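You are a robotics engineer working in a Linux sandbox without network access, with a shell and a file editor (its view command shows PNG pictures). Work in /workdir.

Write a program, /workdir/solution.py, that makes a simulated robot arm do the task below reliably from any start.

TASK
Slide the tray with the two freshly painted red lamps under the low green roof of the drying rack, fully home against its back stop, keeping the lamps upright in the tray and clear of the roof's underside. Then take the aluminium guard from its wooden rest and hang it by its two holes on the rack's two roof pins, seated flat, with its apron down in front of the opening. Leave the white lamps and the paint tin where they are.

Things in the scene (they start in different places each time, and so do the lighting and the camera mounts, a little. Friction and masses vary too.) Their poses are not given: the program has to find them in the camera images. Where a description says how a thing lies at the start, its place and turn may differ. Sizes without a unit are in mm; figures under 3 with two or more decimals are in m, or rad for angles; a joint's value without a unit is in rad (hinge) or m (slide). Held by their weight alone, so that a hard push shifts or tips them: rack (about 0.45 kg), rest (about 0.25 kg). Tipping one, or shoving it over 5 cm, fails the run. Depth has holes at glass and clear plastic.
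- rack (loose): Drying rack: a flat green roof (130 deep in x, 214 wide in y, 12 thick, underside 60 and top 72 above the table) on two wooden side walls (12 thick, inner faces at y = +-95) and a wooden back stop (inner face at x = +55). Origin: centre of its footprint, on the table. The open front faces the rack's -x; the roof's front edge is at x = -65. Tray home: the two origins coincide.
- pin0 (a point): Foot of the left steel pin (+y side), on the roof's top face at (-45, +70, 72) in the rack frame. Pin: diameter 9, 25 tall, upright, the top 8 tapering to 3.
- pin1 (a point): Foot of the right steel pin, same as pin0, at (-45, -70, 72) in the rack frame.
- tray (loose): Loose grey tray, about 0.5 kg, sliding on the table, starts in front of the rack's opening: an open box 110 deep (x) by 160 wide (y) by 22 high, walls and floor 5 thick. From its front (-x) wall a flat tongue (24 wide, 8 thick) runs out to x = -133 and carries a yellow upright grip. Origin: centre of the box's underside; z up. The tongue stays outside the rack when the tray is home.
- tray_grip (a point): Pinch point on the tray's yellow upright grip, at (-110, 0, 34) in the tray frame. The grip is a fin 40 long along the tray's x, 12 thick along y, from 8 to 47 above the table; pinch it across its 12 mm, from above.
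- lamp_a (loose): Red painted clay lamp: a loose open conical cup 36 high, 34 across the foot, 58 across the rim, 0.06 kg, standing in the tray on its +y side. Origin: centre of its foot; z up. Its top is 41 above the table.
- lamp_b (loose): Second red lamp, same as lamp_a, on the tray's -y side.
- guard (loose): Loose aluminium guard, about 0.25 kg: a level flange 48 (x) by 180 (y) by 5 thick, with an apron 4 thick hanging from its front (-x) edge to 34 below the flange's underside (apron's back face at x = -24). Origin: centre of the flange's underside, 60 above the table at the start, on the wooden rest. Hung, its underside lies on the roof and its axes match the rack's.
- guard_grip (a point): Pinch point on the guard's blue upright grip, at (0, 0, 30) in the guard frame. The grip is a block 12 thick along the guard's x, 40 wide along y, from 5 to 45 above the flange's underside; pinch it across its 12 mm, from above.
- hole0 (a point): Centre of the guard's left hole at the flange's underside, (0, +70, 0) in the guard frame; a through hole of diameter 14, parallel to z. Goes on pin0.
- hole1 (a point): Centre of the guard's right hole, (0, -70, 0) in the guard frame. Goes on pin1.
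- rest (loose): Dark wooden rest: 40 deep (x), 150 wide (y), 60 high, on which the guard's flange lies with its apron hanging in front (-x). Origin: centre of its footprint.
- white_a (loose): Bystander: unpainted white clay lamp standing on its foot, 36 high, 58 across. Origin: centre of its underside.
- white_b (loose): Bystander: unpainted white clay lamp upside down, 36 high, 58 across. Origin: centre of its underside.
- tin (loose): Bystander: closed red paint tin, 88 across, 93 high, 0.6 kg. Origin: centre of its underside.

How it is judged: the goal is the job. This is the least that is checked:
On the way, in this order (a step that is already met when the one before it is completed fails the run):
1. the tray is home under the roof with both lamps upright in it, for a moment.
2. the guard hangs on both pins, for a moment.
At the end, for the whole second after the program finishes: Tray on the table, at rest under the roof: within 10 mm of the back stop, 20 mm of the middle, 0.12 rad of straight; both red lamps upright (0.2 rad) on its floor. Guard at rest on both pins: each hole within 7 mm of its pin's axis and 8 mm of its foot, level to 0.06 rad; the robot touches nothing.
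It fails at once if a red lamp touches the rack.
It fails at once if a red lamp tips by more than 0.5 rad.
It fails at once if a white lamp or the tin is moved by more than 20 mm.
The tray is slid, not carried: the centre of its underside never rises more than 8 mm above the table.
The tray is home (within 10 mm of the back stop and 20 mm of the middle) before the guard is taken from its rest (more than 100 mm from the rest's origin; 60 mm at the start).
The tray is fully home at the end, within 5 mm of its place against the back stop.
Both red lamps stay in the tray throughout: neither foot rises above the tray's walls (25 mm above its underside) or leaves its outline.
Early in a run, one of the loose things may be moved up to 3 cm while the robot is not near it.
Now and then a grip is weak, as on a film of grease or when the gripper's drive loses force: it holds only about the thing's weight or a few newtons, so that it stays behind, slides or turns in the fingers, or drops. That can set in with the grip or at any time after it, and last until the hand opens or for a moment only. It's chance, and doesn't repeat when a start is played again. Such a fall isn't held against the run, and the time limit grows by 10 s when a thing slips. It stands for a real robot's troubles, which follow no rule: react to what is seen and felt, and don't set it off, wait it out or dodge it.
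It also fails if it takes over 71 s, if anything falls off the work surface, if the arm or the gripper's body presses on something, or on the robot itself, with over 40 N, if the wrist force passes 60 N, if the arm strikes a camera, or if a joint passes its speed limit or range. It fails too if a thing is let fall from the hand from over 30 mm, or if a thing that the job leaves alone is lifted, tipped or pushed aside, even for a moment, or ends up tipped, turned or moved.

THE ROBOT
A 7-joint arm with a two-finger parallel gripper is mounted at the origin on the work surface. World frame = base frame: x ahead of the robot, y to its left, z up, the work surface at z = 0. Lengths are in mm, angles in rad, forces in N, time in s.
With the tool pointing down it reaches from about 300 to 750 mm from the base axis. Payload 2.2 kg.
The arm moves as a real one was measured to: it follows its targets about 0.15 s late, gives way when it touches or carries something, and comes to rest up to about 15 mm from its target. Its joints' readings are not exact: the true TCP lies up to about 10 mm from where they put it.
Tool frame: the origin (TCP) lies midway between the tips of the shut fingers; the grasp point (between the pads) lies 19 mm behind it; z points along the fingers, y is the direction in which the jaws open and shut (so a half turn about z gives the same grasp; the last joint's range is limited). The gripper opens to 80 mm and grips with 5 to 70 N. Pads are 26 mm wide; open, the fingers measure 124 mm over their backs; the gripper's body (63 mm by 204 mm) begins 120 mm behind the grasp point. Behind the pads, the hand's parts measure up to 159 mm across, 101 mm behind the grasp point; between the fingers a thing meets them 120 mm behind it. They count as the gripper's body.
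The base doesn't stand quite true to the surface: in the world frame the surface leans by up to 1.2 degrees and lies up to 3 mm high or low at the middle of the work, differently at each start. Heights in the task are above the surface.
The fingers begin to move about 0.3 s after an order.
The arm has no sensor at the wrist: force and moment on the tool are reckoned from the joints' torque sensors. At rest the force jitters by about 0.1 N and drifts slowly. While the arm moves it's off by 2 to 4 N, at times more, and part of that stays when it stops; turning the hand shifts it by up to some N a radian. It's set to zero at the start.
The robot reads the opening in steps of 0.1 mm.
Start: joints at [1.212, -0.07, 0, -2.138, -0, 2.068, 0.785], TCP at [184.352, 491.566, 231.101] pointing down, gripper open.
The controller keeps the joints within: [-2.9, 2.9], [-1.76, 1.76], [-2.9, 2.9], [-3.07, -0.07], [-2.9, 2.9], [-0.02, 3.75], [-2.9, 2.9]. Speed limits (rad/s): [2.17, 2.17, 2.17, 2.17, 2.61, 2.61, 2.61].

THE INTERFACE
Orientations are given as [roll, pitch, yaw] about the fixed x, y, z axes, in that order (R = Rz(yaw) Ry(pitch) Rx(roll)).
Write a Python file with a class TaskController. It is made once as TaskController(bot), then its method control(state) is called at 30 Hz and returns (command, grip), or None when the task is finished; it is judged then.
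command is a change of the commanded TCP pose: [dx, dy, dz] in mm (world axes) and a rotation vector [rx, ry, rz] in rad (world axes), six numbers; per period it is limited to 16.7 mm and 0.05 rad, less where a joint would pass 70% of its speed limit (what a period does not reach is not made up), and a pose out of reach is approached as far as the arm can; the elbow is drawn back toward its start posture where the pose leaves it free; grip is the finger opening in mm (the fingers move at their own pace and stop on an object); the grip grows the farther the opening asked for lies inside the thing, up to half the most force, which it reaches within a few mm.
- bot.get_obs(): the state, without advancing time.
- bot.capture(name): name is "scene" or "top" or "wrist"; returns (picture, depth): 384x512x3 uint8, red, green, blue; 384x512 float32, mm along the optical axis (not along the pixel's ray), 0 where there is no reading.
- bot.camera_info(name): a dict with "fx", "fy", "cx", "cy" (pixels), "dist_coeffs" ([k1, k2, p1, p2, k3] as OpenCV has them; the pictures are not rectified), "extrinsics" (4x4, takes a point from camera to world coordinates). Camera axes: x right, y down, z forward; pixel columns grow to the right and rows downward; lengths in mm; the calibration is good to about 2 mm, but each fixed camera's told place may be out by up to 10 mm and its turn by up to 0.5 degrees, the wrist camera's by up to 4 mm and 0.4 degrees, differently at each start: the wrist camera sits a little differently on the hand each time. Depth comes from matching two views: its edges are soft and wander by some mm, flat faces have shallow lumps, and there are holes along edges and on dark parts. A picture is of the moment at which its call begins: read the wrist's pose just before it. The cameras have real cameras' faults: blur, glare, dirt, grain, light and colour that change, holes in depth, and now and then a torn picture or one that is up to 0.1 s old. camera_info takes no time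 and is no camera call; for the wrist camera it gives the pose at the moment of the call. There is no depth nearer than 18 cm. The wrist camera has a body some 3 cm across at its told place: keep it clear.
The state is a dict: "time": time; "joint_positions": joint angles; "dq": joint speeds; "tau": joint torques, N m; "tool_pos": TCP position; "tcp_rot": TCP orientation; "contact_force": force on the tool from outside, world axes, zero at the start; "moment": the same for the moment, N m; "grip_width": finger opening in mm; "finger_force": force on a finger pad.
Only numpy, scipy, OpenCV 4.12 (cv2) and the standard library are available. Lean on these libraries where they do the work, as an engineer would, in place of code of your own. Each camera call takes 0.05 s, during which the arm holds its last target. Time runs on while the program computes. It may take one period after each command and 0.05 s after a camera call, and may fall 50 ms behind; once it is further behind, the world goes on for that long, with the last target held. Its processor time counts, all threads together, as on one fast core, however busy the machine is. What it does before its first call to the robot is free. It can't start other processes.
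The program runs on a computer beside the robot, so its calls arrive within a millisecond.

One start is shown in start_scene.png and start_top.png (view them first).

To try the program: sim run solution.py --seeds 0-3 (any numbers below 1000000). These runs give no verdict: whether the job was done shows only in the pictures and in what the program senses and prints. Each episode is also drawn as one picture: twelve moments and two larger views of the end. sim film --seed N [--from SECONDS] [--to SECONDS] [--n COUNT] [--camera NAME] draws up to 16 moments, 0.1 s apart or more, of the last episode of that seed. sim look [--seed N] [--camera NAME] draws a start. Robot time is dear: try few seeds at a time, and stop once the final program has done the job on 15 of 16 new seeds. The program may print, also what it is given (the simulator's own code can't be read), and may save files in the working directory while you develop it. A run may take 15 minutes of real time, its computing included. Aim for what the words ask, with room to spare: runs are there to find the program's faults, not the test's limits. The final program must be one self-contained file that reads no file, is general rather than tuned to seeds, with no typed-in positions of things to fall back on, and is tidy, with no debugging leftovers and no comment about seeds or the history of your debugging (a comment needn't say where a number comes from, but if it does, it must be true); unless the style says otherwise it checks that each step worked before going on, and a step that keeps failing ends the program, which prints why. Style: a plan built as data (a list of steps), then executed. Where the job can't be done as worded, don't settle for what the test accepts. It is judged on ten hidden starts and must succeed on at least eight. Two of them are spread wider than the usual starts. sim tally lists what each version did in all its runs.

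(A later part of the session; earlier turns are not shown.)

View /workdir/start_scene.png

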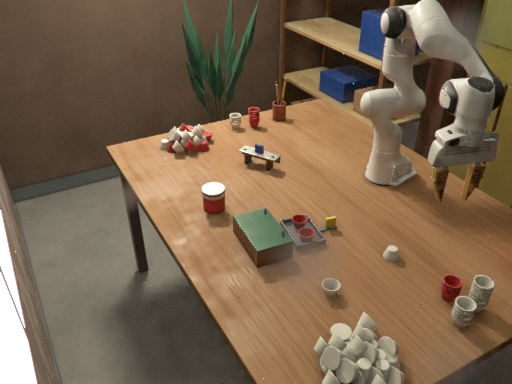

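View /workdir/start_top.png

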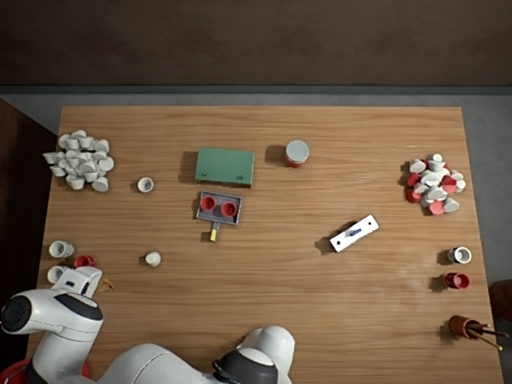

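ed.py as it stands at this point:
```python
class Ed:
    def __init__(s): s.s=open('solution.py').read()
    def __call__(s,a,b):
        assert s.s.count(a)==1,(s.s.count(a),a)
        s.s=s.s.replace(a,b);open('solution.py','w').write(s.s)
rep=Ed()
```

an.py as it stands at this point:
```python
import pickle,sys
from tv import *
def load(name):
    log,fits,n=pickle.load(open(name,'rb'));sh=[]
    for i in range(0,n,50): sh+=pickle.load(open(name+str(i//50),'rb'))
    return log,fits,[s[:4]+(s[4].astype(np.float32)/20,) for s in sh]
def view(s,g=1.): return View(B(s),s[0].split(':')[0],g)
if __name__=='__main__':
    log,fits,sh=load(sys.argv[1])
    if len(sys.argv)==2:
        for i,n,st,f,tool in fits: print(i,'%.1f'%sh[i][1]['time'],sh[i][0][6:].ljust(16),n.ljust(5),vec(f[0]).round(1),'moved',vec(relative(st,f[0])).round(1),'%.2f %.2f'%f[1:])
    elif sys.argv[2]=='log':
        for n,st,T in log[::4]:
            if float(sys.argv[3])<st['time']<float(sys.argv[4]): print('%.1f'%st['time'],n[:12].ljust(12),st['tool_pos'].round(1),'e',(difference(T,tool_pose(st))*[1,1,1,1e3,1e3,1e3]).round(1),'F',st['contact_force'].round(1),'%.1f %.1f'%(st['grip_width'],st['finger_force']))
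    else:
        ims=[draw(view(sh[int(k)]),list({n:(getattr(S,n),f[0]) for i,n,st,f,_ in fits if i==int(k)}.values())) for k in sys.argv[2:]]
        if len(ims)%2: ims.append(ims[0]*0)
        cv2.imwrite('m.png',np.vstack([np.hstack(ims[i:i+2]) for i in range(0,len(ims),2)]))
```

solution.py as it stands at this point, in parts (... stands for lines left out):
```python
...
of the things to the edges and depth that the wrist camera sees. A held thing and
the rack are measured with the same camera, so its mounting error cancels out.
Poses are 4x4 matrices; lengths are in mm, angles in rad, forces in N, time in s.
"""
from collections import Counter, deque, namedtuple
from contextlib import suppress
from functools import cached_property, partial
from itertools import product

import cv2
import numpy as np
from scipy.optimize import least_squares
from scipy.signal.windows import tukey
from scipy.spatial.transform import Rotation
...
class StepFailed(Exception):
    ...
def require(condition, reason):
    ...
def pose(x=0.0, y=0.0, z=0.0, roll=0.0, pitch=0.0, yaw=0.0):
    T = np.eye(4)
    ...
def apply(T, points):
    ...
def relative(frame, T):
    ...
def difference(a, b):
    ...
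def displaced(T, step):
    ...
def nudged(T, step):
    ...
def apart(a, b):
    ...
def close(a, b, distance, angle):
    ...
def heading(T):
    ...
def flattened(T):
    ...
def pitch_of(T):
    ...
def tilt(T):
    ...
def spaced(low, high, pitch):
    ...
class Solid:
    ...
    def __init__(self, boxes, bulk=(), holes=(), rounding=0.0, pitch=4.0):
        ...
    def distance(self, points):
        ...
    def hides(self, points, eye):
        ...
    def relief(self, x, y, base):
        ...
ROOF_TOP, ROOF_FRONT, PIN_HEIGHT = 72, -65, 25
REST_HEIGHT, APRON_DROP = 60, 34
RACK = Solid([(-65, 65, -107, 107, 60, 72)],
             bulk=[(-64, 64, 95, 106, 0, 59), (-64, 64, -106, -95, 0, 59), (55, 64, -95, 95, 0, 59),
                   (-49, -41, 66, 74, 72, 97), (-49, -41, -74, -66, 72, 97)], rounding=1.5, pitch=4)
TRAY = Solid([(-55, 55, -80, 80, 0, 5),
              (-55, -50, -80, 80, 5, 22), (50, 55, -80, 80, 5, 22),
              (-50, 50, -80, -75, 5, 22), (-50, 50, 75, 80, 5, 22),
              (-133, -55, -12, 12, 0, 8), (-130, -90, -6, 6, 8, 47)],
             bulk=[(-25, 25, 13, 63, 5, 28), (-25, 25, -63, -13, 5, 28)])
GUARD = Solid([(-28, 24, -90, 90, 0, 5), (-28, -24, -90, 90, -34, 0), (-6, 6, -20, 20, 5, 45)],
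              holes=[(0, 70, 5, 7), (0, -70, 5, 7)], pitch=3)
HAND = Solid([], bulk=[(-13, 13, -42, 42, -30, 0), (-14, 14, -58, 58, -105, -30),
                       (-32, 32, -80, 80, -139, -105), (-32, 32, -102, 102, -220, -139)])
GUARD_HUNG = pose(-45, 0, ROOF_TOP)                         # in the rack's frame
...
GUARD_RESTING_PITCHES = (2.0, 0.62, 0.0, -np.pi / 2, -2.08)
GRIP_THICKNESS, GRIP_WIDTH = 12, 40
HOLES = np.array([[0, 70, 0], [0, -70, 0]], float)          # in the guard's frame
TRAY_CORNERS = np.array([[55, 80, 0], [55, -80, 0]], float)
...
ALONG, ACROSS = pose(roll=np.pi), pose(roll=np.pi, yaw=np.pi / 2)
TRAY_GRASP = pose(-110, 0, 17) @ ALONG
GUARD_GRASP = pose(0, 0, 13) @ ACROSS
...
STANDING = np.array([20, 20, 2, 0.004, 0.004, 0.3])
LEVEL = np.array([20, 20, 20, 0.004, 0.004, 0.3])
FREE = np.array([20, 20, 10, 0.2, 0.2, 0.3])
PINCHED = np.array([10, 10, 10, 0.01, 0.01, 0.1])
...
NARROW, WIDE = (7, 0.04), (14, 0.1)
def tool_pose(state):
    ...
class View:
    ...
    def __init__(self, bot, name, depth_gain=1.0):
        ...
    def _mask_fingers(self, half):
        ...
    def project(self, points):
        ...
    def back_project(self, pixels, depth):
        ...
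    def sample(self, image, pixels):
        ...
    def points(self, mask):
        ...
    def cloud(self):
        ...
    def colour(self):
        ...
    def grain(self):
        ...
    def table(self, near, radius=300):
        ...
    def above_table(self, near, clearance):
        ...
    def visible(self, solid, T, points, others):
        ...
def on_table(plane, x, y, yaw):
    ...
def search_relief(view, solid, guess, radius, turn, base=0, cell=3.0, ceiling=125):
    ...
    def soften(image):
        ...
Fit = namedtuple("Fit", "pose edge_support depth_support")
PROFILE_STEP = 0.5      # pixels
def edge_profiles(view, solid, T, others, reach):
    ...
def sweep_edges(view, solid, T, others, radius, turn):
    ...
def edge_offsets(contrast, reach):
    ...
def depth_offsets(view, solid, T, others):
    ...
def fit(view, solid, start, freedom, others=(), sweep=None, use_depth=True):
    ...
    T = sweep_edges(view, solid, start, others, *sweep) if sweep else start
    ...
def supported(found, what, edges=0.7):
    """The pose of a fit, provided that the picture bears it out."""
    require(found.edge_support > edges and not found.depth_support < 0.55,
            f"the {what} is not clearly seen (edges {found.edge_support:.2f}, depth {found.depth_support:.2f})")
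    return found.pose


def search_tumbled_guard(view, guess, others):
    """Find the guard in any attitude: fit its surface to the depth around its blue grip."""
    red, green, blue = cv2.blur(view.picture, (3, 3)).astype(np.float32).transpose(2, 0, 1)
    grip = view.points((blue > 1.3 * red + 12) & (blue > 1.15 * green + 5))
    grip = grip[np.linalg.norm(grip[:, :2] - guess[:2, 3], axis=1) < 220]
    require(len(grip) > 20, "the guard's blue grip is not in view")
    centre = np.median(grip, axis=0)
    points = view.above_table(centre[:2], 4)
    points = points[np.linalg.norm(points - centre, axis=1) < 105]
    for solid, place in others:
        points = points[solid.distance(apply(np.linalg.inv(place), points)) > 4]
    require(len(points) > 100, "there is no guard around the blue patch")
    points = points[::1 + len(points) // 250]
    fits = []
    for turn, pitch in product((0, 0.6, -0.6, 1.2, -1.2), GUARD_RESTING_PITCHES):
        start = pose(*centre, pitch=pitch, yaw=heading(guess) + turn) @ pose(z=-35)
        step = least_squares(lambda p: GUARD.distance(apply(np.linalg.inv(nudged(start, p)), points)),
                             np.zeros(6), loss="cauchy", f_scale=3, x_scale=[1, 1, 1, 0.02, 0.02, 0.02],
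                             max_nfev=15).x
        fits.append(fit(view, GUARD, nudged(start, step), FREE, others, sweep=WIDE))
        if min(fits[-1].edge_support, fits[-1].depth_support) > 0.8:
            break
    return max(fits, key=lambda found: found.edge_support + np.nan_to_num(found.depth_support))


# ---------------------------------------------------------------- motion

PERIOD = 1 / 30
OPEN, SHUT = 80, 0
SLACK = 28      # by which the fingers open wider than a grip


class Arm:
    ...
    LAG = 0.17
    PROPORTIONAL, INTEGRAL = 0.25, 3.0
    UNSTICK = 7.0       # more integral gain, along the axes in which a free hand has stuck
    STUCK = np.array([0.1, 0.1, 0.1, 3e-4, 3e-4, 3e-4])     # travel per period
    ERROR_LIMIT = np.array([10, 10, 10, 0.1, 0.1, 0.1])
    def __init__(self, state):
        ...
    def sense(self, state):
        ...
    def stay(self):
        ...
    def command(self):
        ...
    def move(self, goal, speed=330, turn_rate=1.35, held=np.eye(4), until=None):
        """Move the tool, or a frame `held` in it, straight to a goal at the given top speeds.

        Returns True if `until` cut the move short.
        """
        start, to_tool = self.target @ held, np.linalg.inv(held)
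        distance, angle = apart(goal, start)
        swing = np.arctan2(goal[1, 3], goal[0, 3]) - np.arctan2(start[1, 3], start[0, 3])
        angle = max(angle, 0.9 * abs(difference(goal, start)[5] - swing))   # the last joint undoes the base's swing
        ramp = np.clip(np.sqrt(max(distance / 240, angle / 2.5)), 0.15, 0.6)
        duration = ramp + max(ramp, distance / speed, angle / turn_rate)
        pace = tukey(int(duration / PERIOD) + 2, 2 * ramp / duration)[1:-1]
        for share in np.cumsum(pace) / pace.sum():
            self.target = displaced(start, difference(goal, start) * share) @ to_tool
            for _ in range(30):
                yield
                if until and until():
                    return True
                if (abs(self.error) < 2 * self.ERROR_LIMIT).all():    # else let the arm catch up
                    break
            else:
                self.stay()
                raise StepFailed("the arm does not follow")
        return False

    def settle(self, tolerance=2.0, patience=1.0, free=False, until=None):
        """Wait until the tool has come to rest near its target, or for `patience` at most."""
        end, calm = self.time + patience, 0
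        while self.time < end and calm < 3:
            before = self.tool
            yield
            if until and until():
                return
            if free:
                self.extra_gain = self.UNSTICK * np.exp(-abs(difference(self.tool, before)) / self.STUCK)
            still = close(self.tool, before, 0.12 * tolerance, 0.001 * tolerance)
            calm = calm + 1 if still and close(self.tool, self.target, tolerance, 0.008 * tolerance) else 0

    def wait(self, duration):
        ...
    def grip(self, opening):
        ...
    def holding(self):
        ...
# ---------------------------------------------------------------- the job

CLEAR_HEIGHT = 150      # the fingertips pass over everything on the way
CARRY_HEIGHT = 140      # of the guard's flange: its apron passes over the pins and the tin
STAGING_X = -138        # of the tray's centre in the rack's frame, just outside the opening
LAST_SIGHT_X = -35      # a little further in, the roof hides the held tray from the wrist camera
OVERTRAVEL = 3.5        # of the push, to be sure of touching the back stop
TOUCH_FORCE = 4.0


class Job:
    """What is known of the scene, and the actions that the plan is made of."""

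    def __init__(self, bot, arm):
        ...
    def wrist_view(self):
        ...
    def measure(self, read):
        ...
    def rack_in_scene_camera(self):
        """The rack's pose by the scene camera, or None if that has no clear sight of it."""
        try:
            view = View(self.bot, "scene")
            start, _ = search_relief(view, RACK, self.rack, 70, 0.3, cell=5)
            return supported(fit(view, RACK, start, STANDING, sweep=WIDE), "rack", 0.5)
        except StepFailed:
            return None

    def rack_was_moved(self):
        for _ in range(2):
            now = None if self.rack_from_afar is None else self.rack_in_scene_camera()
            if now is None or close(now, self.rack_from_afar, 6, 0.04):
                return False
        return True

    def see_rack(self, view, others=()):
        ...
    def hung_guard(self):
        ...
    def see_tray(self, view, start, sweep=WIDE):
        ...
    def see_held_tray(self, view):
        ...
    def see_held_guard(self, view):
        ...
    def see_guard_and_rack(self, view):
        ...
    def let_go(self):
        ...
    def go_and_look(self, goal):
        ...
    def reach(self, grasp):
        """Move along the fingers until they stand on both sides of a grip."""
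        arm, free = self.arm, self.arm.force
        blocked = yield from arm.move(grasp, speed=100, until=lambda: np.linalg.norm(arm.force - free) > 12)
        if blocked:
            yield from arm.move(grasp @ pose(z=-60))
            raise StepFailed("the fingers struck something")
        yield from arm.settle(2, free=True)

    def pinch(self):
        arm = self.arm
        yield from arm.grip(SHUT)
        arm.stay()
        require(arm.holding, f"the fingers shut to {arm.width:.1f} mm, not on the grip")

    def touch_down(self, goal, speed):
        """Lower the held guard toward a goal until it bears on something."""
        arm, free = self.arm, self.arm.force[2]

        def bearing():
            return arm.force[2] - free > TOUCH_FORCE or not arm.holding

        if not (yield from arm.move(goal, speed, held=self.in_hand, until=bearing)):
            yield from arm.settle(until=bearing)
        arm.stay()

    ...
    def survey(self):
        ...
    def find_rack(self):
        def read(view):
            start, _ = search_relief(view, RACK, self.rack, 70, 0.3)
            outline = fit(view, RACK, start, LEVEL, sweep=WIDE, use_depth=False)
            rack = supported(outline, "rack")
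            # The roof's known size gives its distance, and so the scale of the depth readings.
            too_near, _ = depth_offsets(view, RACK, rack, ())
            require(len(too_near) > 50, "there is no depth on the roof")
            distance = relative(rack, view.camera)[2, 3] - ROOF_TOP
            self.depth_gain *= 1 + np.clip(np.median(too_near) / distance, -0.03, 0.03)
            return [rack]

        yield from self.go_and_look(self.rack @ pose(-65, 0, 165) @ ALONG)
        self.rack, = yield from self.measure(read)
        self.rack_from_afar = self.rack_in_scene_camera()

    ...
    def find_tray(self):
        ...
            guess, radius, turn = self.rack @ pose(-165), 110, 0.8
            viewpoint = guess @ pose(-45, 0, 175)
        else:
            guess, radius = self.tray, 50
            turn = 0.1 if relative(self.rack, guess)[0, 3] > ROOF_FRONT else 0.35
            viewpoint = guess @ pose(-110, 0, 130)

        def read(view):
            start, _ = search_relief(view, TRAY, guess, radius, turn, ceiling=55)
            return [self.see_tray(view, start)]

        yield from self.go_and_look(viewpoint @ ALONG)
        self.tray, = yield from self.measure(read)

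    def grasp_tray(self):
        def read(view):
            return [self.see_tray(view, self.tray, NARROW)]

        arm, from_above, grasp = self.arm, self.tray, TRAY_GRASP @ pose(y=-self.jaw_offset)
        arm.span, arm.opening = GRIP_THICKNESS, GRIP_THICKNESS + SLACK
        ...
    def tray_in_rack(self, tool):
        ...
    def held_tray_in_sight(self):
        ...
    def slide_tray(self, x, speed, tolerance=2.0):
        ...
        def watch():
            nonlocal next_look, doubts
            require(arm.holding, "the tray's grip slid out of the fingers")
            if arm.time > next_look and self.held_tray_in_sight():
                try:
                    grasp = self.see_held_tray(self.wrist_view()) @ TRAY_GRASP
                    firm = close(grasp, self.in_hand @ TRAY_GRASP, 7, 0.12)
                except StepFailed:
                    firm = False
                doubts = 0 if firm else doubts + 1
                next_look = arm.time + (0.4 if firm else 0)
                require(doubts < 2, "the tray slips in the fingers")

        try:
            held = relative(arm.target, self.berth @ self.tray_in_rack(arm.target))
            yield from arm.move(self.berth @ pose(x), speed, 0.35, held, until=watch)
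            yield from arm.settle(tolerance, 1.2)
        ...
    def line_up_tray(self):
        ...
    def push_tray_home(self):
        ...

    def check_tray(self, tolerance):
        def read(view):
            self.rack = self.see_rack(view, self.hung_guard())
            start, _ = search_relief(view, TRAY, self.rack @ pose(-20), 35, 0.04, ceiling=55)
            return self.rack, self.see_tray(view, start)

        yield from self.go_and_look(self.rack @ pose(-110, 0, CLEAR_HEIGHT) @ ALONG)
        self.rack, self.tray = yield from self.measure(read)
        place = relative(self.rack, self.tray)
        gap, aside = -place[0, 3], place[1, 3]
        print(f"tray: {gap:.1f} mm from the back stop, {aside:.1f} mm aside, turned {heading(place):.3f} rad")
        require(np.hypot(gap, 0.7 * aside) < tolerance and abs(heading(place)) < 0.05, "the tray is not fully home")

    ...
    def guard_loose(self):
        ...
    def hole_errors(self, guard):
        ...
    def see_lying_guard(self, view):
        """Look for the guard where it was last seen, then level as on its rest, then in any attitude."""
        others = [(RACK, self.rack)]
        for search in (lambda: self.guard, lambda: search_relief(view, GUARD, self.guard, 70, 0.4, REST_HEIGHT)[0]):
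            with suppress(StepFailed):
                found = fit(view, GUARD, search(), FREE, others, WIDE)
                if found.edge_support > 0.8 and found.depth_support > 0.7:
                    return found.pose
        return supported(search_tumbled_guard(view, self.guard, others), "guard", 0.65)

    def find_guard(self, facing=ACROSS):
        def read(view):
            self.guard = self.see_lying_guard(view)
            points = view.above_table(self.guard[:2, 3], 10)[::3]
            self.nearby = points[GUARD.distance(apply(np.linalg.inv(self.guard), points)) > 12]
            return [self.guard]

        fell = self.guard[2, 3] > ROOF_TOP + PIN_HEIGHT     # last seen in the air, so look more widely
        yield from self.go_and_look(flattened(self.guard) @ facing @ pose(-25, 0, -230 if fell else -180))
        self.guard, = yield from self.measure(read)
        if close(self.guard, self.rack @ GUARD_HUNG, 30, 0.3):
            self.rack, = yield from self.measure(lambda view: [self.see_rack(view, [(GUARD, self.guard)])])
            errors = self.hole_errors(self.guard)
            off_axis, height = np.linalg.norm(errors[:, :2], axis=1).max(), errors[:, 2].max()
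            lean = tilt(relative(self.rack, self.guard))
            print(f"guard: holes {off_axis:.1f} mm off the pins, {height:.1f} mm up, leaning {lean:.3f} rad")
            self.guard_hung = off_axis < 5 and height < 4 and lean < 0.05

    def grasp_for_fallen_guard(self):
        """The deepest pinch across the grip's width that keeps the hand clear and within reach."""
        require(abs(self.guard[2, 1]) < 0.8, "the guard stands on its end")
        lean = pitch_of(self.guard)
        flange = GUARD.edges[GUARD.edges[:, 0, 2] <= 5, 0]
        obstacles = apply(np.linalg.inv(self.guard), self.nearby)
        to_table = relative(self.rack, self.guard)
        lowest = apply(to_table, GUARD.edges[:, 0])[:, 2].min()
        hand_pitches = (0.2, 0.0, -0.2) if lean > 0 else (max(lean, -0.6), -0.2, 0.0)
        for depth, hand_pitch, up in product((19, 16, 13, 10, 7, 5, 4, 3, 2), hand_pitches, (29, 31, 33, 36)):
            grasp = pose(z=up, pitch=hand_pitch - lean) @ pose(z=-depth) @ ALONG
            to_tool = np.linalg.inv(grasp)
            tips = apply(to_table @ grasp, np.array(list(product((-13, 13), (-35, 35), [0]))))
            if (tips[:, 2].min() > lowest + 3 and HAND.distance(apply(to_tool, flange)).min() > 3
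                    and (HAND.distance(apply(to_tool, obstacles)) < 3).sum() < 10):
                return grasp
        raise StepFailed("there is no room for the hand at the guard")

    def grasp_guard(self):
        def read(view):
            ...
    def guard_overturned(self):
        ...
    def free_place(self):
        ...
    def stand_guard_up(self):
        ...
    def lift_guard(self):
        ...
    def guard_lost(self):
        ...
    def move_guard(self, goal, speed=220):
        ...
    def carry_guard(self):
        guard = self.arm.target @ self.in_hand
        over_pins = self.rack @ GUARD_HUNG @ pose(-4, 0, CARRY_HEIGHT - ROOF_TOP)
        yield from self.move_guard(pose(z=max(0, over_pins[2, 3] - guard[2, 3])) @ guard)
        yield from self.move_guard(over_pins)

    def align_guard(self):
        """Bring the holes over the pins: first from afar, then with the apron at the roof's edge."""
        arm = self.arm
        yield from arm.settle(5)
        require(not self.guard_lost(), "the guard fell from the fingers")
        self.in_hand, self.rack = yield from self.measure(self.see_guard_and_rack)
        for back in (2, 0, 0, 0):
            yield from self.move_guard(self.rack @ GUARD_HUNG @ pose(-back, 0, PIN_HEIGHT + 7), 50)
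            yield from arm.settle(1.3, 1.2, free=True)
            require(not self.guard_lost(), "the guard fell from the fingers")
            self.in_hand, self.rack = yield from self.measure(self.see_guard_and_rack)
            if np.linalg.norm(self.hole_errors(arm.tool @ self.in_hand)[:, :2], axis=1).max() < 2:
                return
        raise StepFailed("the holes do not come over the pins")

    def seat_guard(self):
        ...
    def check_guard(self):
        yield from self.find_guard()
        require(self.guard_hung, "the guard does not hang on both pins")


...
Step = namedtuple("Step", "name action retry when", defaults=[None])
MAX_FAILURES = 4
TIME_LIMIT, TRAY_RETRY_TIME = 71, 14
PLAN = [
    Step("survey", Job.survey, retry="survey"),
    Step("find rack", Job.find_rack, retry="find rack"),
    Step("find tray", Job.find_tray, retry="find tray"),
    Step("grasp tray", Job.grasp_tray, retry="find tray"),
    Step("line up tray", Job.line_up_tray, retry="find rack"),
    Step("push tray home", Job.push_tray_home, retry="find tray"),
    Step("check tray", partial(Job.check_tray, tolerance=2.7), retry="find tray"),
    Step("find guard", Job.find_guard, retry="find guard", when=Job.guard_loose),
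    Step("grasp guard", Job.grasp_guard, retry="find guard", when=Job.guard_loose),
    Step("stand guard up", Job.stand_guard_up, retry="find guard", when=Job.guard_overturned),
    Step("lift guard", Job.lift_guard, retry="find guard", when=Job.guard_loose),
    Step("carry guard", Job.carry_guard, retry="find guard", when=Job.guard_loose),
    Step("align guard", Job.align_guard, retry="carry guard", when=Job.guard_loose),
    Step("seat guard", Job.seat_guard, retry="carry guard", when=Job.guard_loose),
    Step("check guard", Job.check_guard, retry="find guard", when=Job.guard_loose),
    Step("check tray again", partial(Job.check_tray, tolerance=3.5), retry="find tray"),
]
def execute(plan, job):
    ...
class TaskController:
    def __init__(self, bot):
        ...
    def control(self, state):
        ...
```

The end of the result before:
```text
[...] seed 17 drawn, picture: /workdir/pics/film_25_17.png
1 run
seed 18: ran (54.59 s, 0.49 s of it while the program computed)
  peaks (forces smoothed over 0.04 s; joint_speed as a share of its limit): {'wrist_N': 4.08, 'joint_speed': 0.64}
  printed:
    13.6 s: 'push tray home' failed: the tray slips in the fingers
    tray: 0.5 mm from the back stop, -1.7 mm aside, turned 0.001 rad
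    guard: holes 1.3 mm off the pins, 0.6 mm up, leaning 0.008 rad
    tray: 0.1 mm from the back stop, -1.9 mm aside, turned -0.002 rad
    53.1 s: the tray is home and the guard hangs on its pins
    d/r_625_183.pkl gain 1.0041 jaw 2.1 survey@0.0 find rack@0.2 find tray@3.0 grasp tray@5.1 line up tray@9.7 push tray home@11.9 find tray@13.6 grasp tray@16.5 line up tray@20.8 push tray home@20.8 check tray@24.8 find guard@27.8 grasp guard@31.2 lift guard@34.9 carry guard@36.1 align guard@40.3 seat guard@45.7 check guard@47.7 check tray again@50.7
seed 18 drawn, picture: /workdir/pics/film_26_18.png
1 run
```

```bash
cd /workdir; python3 - <<'E'
from ed import rep
rep("""fit(view, RACK, start, STANDING, sweep=WIDE), "rack", 0.5)""","""fit(view, RACK, start, STANDING, sweep=WIDE, use_depth=False), "rack", 0.5)""")
rep('''or for `patience` at most."""''','''or for `patience` at most.

        Returns True if `until` cut the wait short.
        """''')
rep("""                return
            if free:""","""                return True
            if free:""")
rep("""0.008 * tolerance) else 0
""","""0.008 * tolerance) else 0
        return False
""")
a=rep.s.index("        arm, free = self.arm, self.arm.force\n");b=rep.s.index("    def pinch(self)")
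rep(rep.s[a:b],'''        arm, unloaded = self.arm, self.arm.force

        def struck():
            return np.linalg.norm(arm.force - unloaded) > STRIKE_FORCE

        if (yield from arm.move(grasp, 100, until=struck)) or (yield from arm.settle(free=True, until=struck)):
            arm.stay()
            arrived = close(arm.tool, grasp, 6, 0.1)
            yield from arm.move(arm.tool @ pose(z=-2 if arrived else -60))
            require(arrived, "the fingers struck something")

''')
rep("TOUCH_FORCE = 4.0","TOUCH_FORCE, STRIKE_FORCE, JAM_FORCE = 4, 10, 22")
rep("arm, free = self.arm, self.arm.force[2]","arm, unloaded = self.arm, self.arm.force[2]")
rep("arm.force[2] - free >","arm.force[2] - unloaded >")
rep("""slid out of the fingers")
""","""slid out of the fingers")
            require(np.linalg.norm(arm.force) < JAM_FORCE, "the tray is jammed")
""")
rep("yield from arm.settle(tolerance, 1.2)","yield from arm.settle(tolerance, 1.2, until=watch)")
rep("axis=1).max() < 2:","axis=1).max() < 2.5:")
rep("""        yield from self.move_guard(pose(z=max(0, over_pins[2, 3] - guard[2, 3])) @ guard)
""","""        rise = max(over_pins[2, 3] - guard[2, 3], CARRY_HEIGHT - relative(self.rack, guard)[2, 3])
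        yield from self.move_guard(pose(z=rise) @ guard)
""")
a=rep.s.index("        others = [(RACK, self.rack)]\n        for search");b=rep.s.index("    def find_guard(")
rep(rep.s[a:b],'''        others, fits = [(RACK, self.rack)], []
        starts = chain([self.guard], level_guard_starts(view, self.guard), fallen_guard_starts(view, self.guard, others))
        for start in starts:
            with suppress(StepFailed):
                fits.append(fit(view, GUARD, start, FREE, others, WIDE))
                if fits[-1].edge_support > 0.8 and fits[-1].depth_support > 0.75:
                    break
        require(fits, "the guard is not in view")
        return supported(max(fits, key=lambda f: f.edge_support + np.nan_to_num(f.depth_support)), "guard", 0.6)

    def judge_guard(self):
        """Note whether the guard, as just measured with the rack, is seated on both pins."""
        errors = self.hole_errors(self.guard)
        off_axis, height = np.linalg.norm(errors[:, :2], axis=1).max(), errors[:, 2].max()
        lean = tilt(relative(self.rack, self.guard))
        print(f"guard: holes {off_axis:.1f} mm off the pins, {height:.1f} mm up, leaning {lean:.3f} rad")
        self.guard_hung = off_axis < 5 and height < 4 and lean < 0.05

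''')
a=rep.s.index("            errors = self.hole_errors(self.guard)\n");b=rep.s.index("    def grasp_for_fallen_guard")
rep(rep.s[a:b],"            self.judge_guard()\n\n")
a=rep.s.index("def search_tumbled_guard");b=rep.s.index("# ---------------------------------------------------------------- motion")
rep(rep.s[a:b],'''def level_guard_starts(view, guess):
    """Yields where the guard would be if it lies level on its rest near the guess."""
    yield search_relief(view, GUARD, guess, 70, 0.4, REST_HEIGHT)[0]


def fallen_guard_starts(view, guess, others):
    """Yields poses in which the guard's surface suits the depth around its blue grip, likeliest first."""
    red, green, blue = cv2.blur(view.picture, (3, 3)).astype(np.float32).transpose(2, 0, 1)
    grip = view.points((blue > 1.3 * red + 12) & (blue > 1.15 * green + 5))
    grip = grip[np.linalg.norm(grip[:, :2] - guess[:2, 3], axis=1) < 220]
    if len(grip) < 20:
        return
    centre = np.median(grip, axis=0)
    points = view.above_table(centre[:2], 4)
    points = points[np.linalg.norm(points - centre, axis=1) < 105]
    for solid, place in others:
        points = points[solid.distance(apply(np.linalg.inv(place), points)) > 4]
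    if len(points) < 100:
        return
    points = points[::1 + len(points) // 250]

    def misfit(step, start):
        return GUARD.distance(apply(np.linalg.inv(nudged(start, step)), points))

    for turn, pitch in product((0, 0.6, -0.6, 1.2, -1.2), GUARD_RESTING_PITCHES):
        start = pose(*centre, pitch=pitch, yaw=heading(guess) + turn) @ pose(z=-35)
        yield nudged(start, least_squares(misfit, np.zeros(6), args=(start,), loss="cauchy", f_scale=3,
                                          x_scale=[1, 1, 1, 0.02, 0.02, 0.02], max_nfev=15).x)


''')
rep("import product","import chain, product")
rep("""        yield from self.find_guard()
        require(self.guard_hung""","""        def read(view):
            guard = supported(fit(view, GUARD, self.guard, FREE, [(RACK, self.rack)], WIDE), "guard", 0.6)
            return guard, self.see_rack(view, [(GUARD, guard)])

        yield from self.go_and_look(self.rack @ CHECK_VIEWPOINT)
        self.guard, self.rack = yield from self.measure(read)
        self.judge_guard()
        require(self.guard_hung""")
rep("self.rack @ pose(-110, 0, CLEAR_HEIGHT) @ ALONG","self.rack @ CHECK_VIEWPOINT")
rep("TOUCH_FORCE, STRIKE","CHECK_VIEWPOINT = pose(-105, 0, 160) @ ALONG      # in the rack's frame\nTOUCH_FORCE, STRIKE")
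E
cat > st.py <<'E'
import glob,pickle,collections,numpy as np
from an import load
R=collections.defaultdict(list)
for f in glob.glob('d/r_*.pkl'):
    log,fits,sh=load(f);best={}
    for i,n,st,ft,_ in fits:
        if (i,n) not in best or ft[1]>best[i,n][1]: best[i,n]=ft
    for (i,n),ft in best.items(): R[sh[i][0],n].append((ft[1],ft[2],f[4:-4]+':'+str(i)))
for k,v in R.items():
    print(k,len(v),'edges',[(round(float(a),2),c) for a,b,c in sorted(v)[:3]],'depth',np.sort([b for a,b,c in v])[:3].round(2))
E
cat solution.py tail.py > dev.py; rm d/r_*; sim run dev.py --seeds 20-27 | grep -v "drawn"; python3 st.py
```

```text
seed 20: ran (41.56 s, 0.44 s of it while the program computed)
  peaks (forces smoothed over 0.04 s; joint_speed as a share of its limit): {'wrist_N': 5.22, 'joint_speed': 0.6}
  printed:
    tray: 0.2 mm from the back stop, -3.2 mm aside, turned 0.001 rad
    guard: holes 2.5 mm off the pins, 0.6 mm up, leaning 0.005 rad
    tray: 0.4 mm from the back stop, -3.0 mm aside, turned 0.003 rad
    40.1 s: the tray is home and the guard hangs on its pins
    d/r_697_120.pkl gain 1.0015 jaw 1.6 survey@0.0 find rack@0.2 find tray@3.7 grasp tray@5.8 line up tray@10.4 push tray home@11.9 check tray@16.3 find guard@19.4 grasp guard@21.7 lift guard@25.8 carry guard@26.9 align guard@30.5 seat guard@33.0 check guard@35.0 check tray again@39.6
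seed 21: ran (43.6 s, 0.48 s of it while the program computed)
  peaks (forces smoothed over 0.04 s; joint_speed as a share of its limit): {'wrist_N': 3.79, 'joint_speed': 0.63}
  printed:
    tray: 0.6 mm from the back stop, -2.5 mm aside, turned 0.001 rad
    guard: holes 2.4 mm off the pins, 0.6 mm up, leaning 0.006 rad
    tray: 0.7 mm from the back stop, -2.7 mm aside, turned -0.000 rad
    42.2 s: the tray is home and the guard hangs on its pins
    d/r_708_182.pkl gain 1.0028 jaw 1.8 survey@0.0 find rack@0.3 find tray@3.6 grasp tray@5.8 line up tray@10.4 push tray home@12.7 check tray@16.9 find guard@20.0 grasp guard@23.2 lift guard@26.4 carry guard@27.6 align guard@32.0 seat guard@35.0 check guard@36.9 check tray again@41.6
seed 22: ran (44.12 s, 0.48 s of it while the program computed)
  peaks (forces smoothed over 0.04 s; joint_speed as a share of its limit): {'wrist_N': 3.91, 'joint_speed': 0.58}
  printed:
    tray: -0.0 mm from the back stop, -1.4 mm aside, turned 0.004 rad
    guard: holes 2.2 mm off the pins, 0.6 mm up, leaning 0.008 rad
    tray: 0.6 mm from the back stop, -1.9 mm aside, turned -0.000 rad
    42.7 s: the tray is home and the guard hangs on its pins
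    d/r_706_149.pkl gain 1.0047 jaw 2.0 survey@0.0 find rack@0.2 find tray@3.6 grasp tray@5.8 line up tray@10.4 push tray home@12.2 check tray@16.5 find guard@19.6 grasp guard@23.2 lift guard@27.2 carry guard@28.4 align guard@32.9 seat guard@35.5 check guard@37.4 check tray again@42.1
seed 23: ran (44.9 s, 0.48 s of it while the program computed)
  peaks (forces smoothed over 0.04 s; joint_speed as a share of its limit): {'wrist_N': 4.31, 'joint_speed': 0.62}
  printed:
    tray: 0.3 mm from the back stop, -2.4 mm aside, turned 0.001 rad
    guard: holes 1.2 mm off the pins, 0.7 mm up, leaning 0.006 rad
    tray: 0.3 mm from the back stop, -1.9 mm aside, turned 0.004 rad
    43.5 s: the tray is home and the guard hangs on its pins
    d/r_633_225.pkl gain 1.0057 jaw 1.8 survey@0.0 find rack@0.2 find tray@3.1 grasp tray@5.3 line up tray@9.9 push tray home@12.1 check tray@16.3 find guard@19.4 grasp guard@23.0 lift guard@27.0 carry guard@28.2 align guard@32.8 seat guard@36.4 check guard@38.4 check tray again@43.0
seed 24: ran (43.13 s, 0.38 s of it while the program computed)
  peaks (forces smoothed over 0.04 s; joint_speed as a share of its limit): {'wrist_N': 3.83, 'joint_speed': 0.57}
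  printed:
    tray: 0.5 mm from the back stop, -2.0 mm aside, turned 0.001 rad
    guard: holes 1.2 mm off the pins, 0.9 mm up, leaning 0.004 rad
    tray: -0.2 mm from the back stop, -1.3 mm aside, turned 0.007 rad
    41.8 s: the tray is home and the guard hangs on its pins
    d/r_645_180.pkl gain 1.0053 jaw -1.7 survey@0.0 find rack@0.2 find tray@3.0 grasp tray@5.2 line up tray@9.8 push tray home@11.3 check tray@15.6 find guard@18.6 grasp guard@22.1 lift guard@26.3 carry guard@27.5 align guard@32.0 seat guard@34.9 check guard@36.9 check tray again@41.0
seed 25: ran (11.58 s, 1.68 s of it while the program computed)
  peaks (forces smoothed over 0.04 s; joint_speed as a share of its limit): {'wrist_N': 2.02, 'joint_speed': 0.46}
  printed:
    6.7 s: 'find tray' failed: the tray is not clearly seen (edges 0.51, depth 0.69)
    7.9 s: 'find tray' failed: the tray is not clearly seen (edges 0.31, depth 0.66)
    9.1 s: 'find tray' failed: the tray is not clearly seen (edges 0.30, depth 0.62)
    10.3 s: 'find tray' failed: the tray is not clearly seen (edges 0.51, depth 0.73)
    giving up: 'find tray' failed 4 times
    d/r_699_-44.pkl gain 1.0012 jaw 0.0 survey@0.0 find rack@0.2 find tray@4.0 find tray@6.7 find tray@7.9 find tray@9.1
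seed 26: ran (41.69 s, 0.41 s of it while the program computed)
  peaks (forces smoothed over 0.04 s; joint_speed as a share of its limit): {'wrist_N': 4.5, 'joint_speed': 0.63}
  printed:
    tray: 0.3 mm from the back stop, -1.1 mm aside, turned -0.004 rad
    guard: holes 1.2 mm off the pins, 0.5 mm up, leaning 0.003 rad
    tray: 0.0 mm from the back stop, -0.4 mm aside, turned 0.002 rad
    40.3 s: the tray is home and the guard hangs on its pins
    d/r_702_-7.pkl gain 1.0040 jaw 0.5 survey@0.0 find rack@0.2 find tray@3.9 grasp tray@6.1 line up tray@10.7 push tray home@11.9 check tray@16.2 find guard@19.2 grasp guard@21.7 lift guard@25.7 carry guard@26.9 align guard@30.4 seat guard@33.2 check guard@35.1 check tray again@39.8
seed 27: ran (44.73 s, 0.39 s of it while the program computed)
  peaks (forces smoothed over 0.04 s; joint_speed as a share of its limit): {'wrist_N': 4.04, 'joint_speed': 0.62}
  printed:
    tray: 0.8 mm from the back stop, -1.1 mm aside, turned 0.003 rad
    guard: holes 1.5 mm off the pins, 0.4 mm up, leaning 0.008 rad
    tray: 0.3 mm from the back stop, -1.4 mm aside, turned 0.003 rad
    43.4 s: the tray is home and the guard hangs on its pins
    d/r_702_96.pkl gain 1.0063 jaw 3.9 survey@0.0 find rack@0.2 find tray@3.8 grasp tray@5.9 line up tray@10.5 push tray home@12.4 check tray@16.6 find guard@19.7 grasp guard@22.3 lift guard@25.5 carry guard@26.7 align guard@30.0 seat guard@36.1 check guard@38.1 check tray again@42.7
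8 run
('wrist:find rack', 'RACK') 16 edges [(1.0, '708_182:1'), (1.0, '708_182:2'), (1.0, '633_225:1')] depth [nan nan nan]
('scene:find rack', 'RACK') 8 edges [(0.64, '702_-7:3'), (0.67, '645_180:3'), (0.67, '699_-44:3')] depth [nan nan nan]
('wrist:find tray', 'TRAY') 34 edges [(0.27, '699_-44:22'), (0.28, '699_-44:6'), (0.28, '699_-44:19')] depth [0.6  0.6  0.62]
('wrist:grasp tray', 'TRAY') 42 edges [(0.82, '706_149:8'), (0.83, '706_149:9'), (0.84, '706_149:11')] depth [0.77 0.77 0.83]
('wrist:line up tray', 'TRAY') 43 edges [(0.76, '706_149:16'), (0.77, '706_149:17'), (0.77, '706_149:15')] depth [0.97 0.97 0.97]
('scene:line up tray', 'RACK') 7 edges [(0.64, '697_120:17'), (0.65, '645_180:17'), (0.65, '702_-7:17')] depth [nan nan nan]
('wrist:push tray home', 'TRAY') 63 edges [(0.64, '633_225:28'), (0.72, '702_96:29'), (0.76, '706_149:22')] depth [0.97 0.97 0.97]
('wrist:check tray', 'RACK') 14 edges [(1.0, '633_225:29'), (1.0, '633_225:30'), (1.0, '645_180:27')] depth [1. 1. 1.]
('wrist:check tray', 'TRAY') 14 edges [(0.96, '702_96:30'), (0.98, '702_96:31'), (0.98, '706_149:29')] depth [0.83 0.84 0.84]
('wrist:find guard', 'GUARD') 14 edges [(0.95, '633_225:31'), (0.97, '633_225:32'), (0.98, '708_182:32')] depth [0.91 0.94 0.95]
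('wrist:grasp guard', 'GUARD') 14 edges [(0.94, '633_225:34'), (0.96, '708_182:34'), (0.96, '702_96:34')] depth [0.95 0.97 0.97]
('wrist:lift guard', 'GUARD') 28 edges [(0.94, '706_149:35'), (0.94, '706_149:34'), (0.96, '708_182:36')] depth [0.95 0.96 0.97]
('wrist:align guard', 'GUARD') 32 edges [(0.91, '702_96:41'), (0.92, '702_96:40'), (0.92, '706_149:38')] depth [0.98 0.98 0.98]
('wrist:align guard', 'RACK') 32 edges [(0.9, '702_96:40'), (0.93, '702_96:43'), (0.93, '702_96:46')] depth [0.97 0.97 0.98]
('wrist:seat guard', 'GUARD') 14 edges [(0.93, '708_182:44'), (0.93, '702_96:48'), (0.93, '702_-7:42')] depth [0.98 0.99 0.99]
('wrist:check guard', 'GUARD') 14 edges [(0.94, '708_182:45'), (0.94, '702_96:50'), (0.94, '708_182:46')] depth [0.97 0.97 0.98]
('wrist:check guard', 'RACK') 14 edges [(1.0, '702_-7:44'), (1.0, '702_-7:43'), (1.0, '645_180:43')] depth [0.96 0.98 0.99]
('wrist:check tray again', 'RACK') 14 edges [(0.98, '702_-7:45'), (1.0, '697_120:45'), (1.0, '706_149:46')] depth [0.9  0.91 0.91]
('wrist:check tray again', 'TRAY') 14 edges [(0.98, '706_149:47'), (0.98, '706_149:46'), (1.0, '708_182:47')] depth [0.79 0.82 0.87]
```

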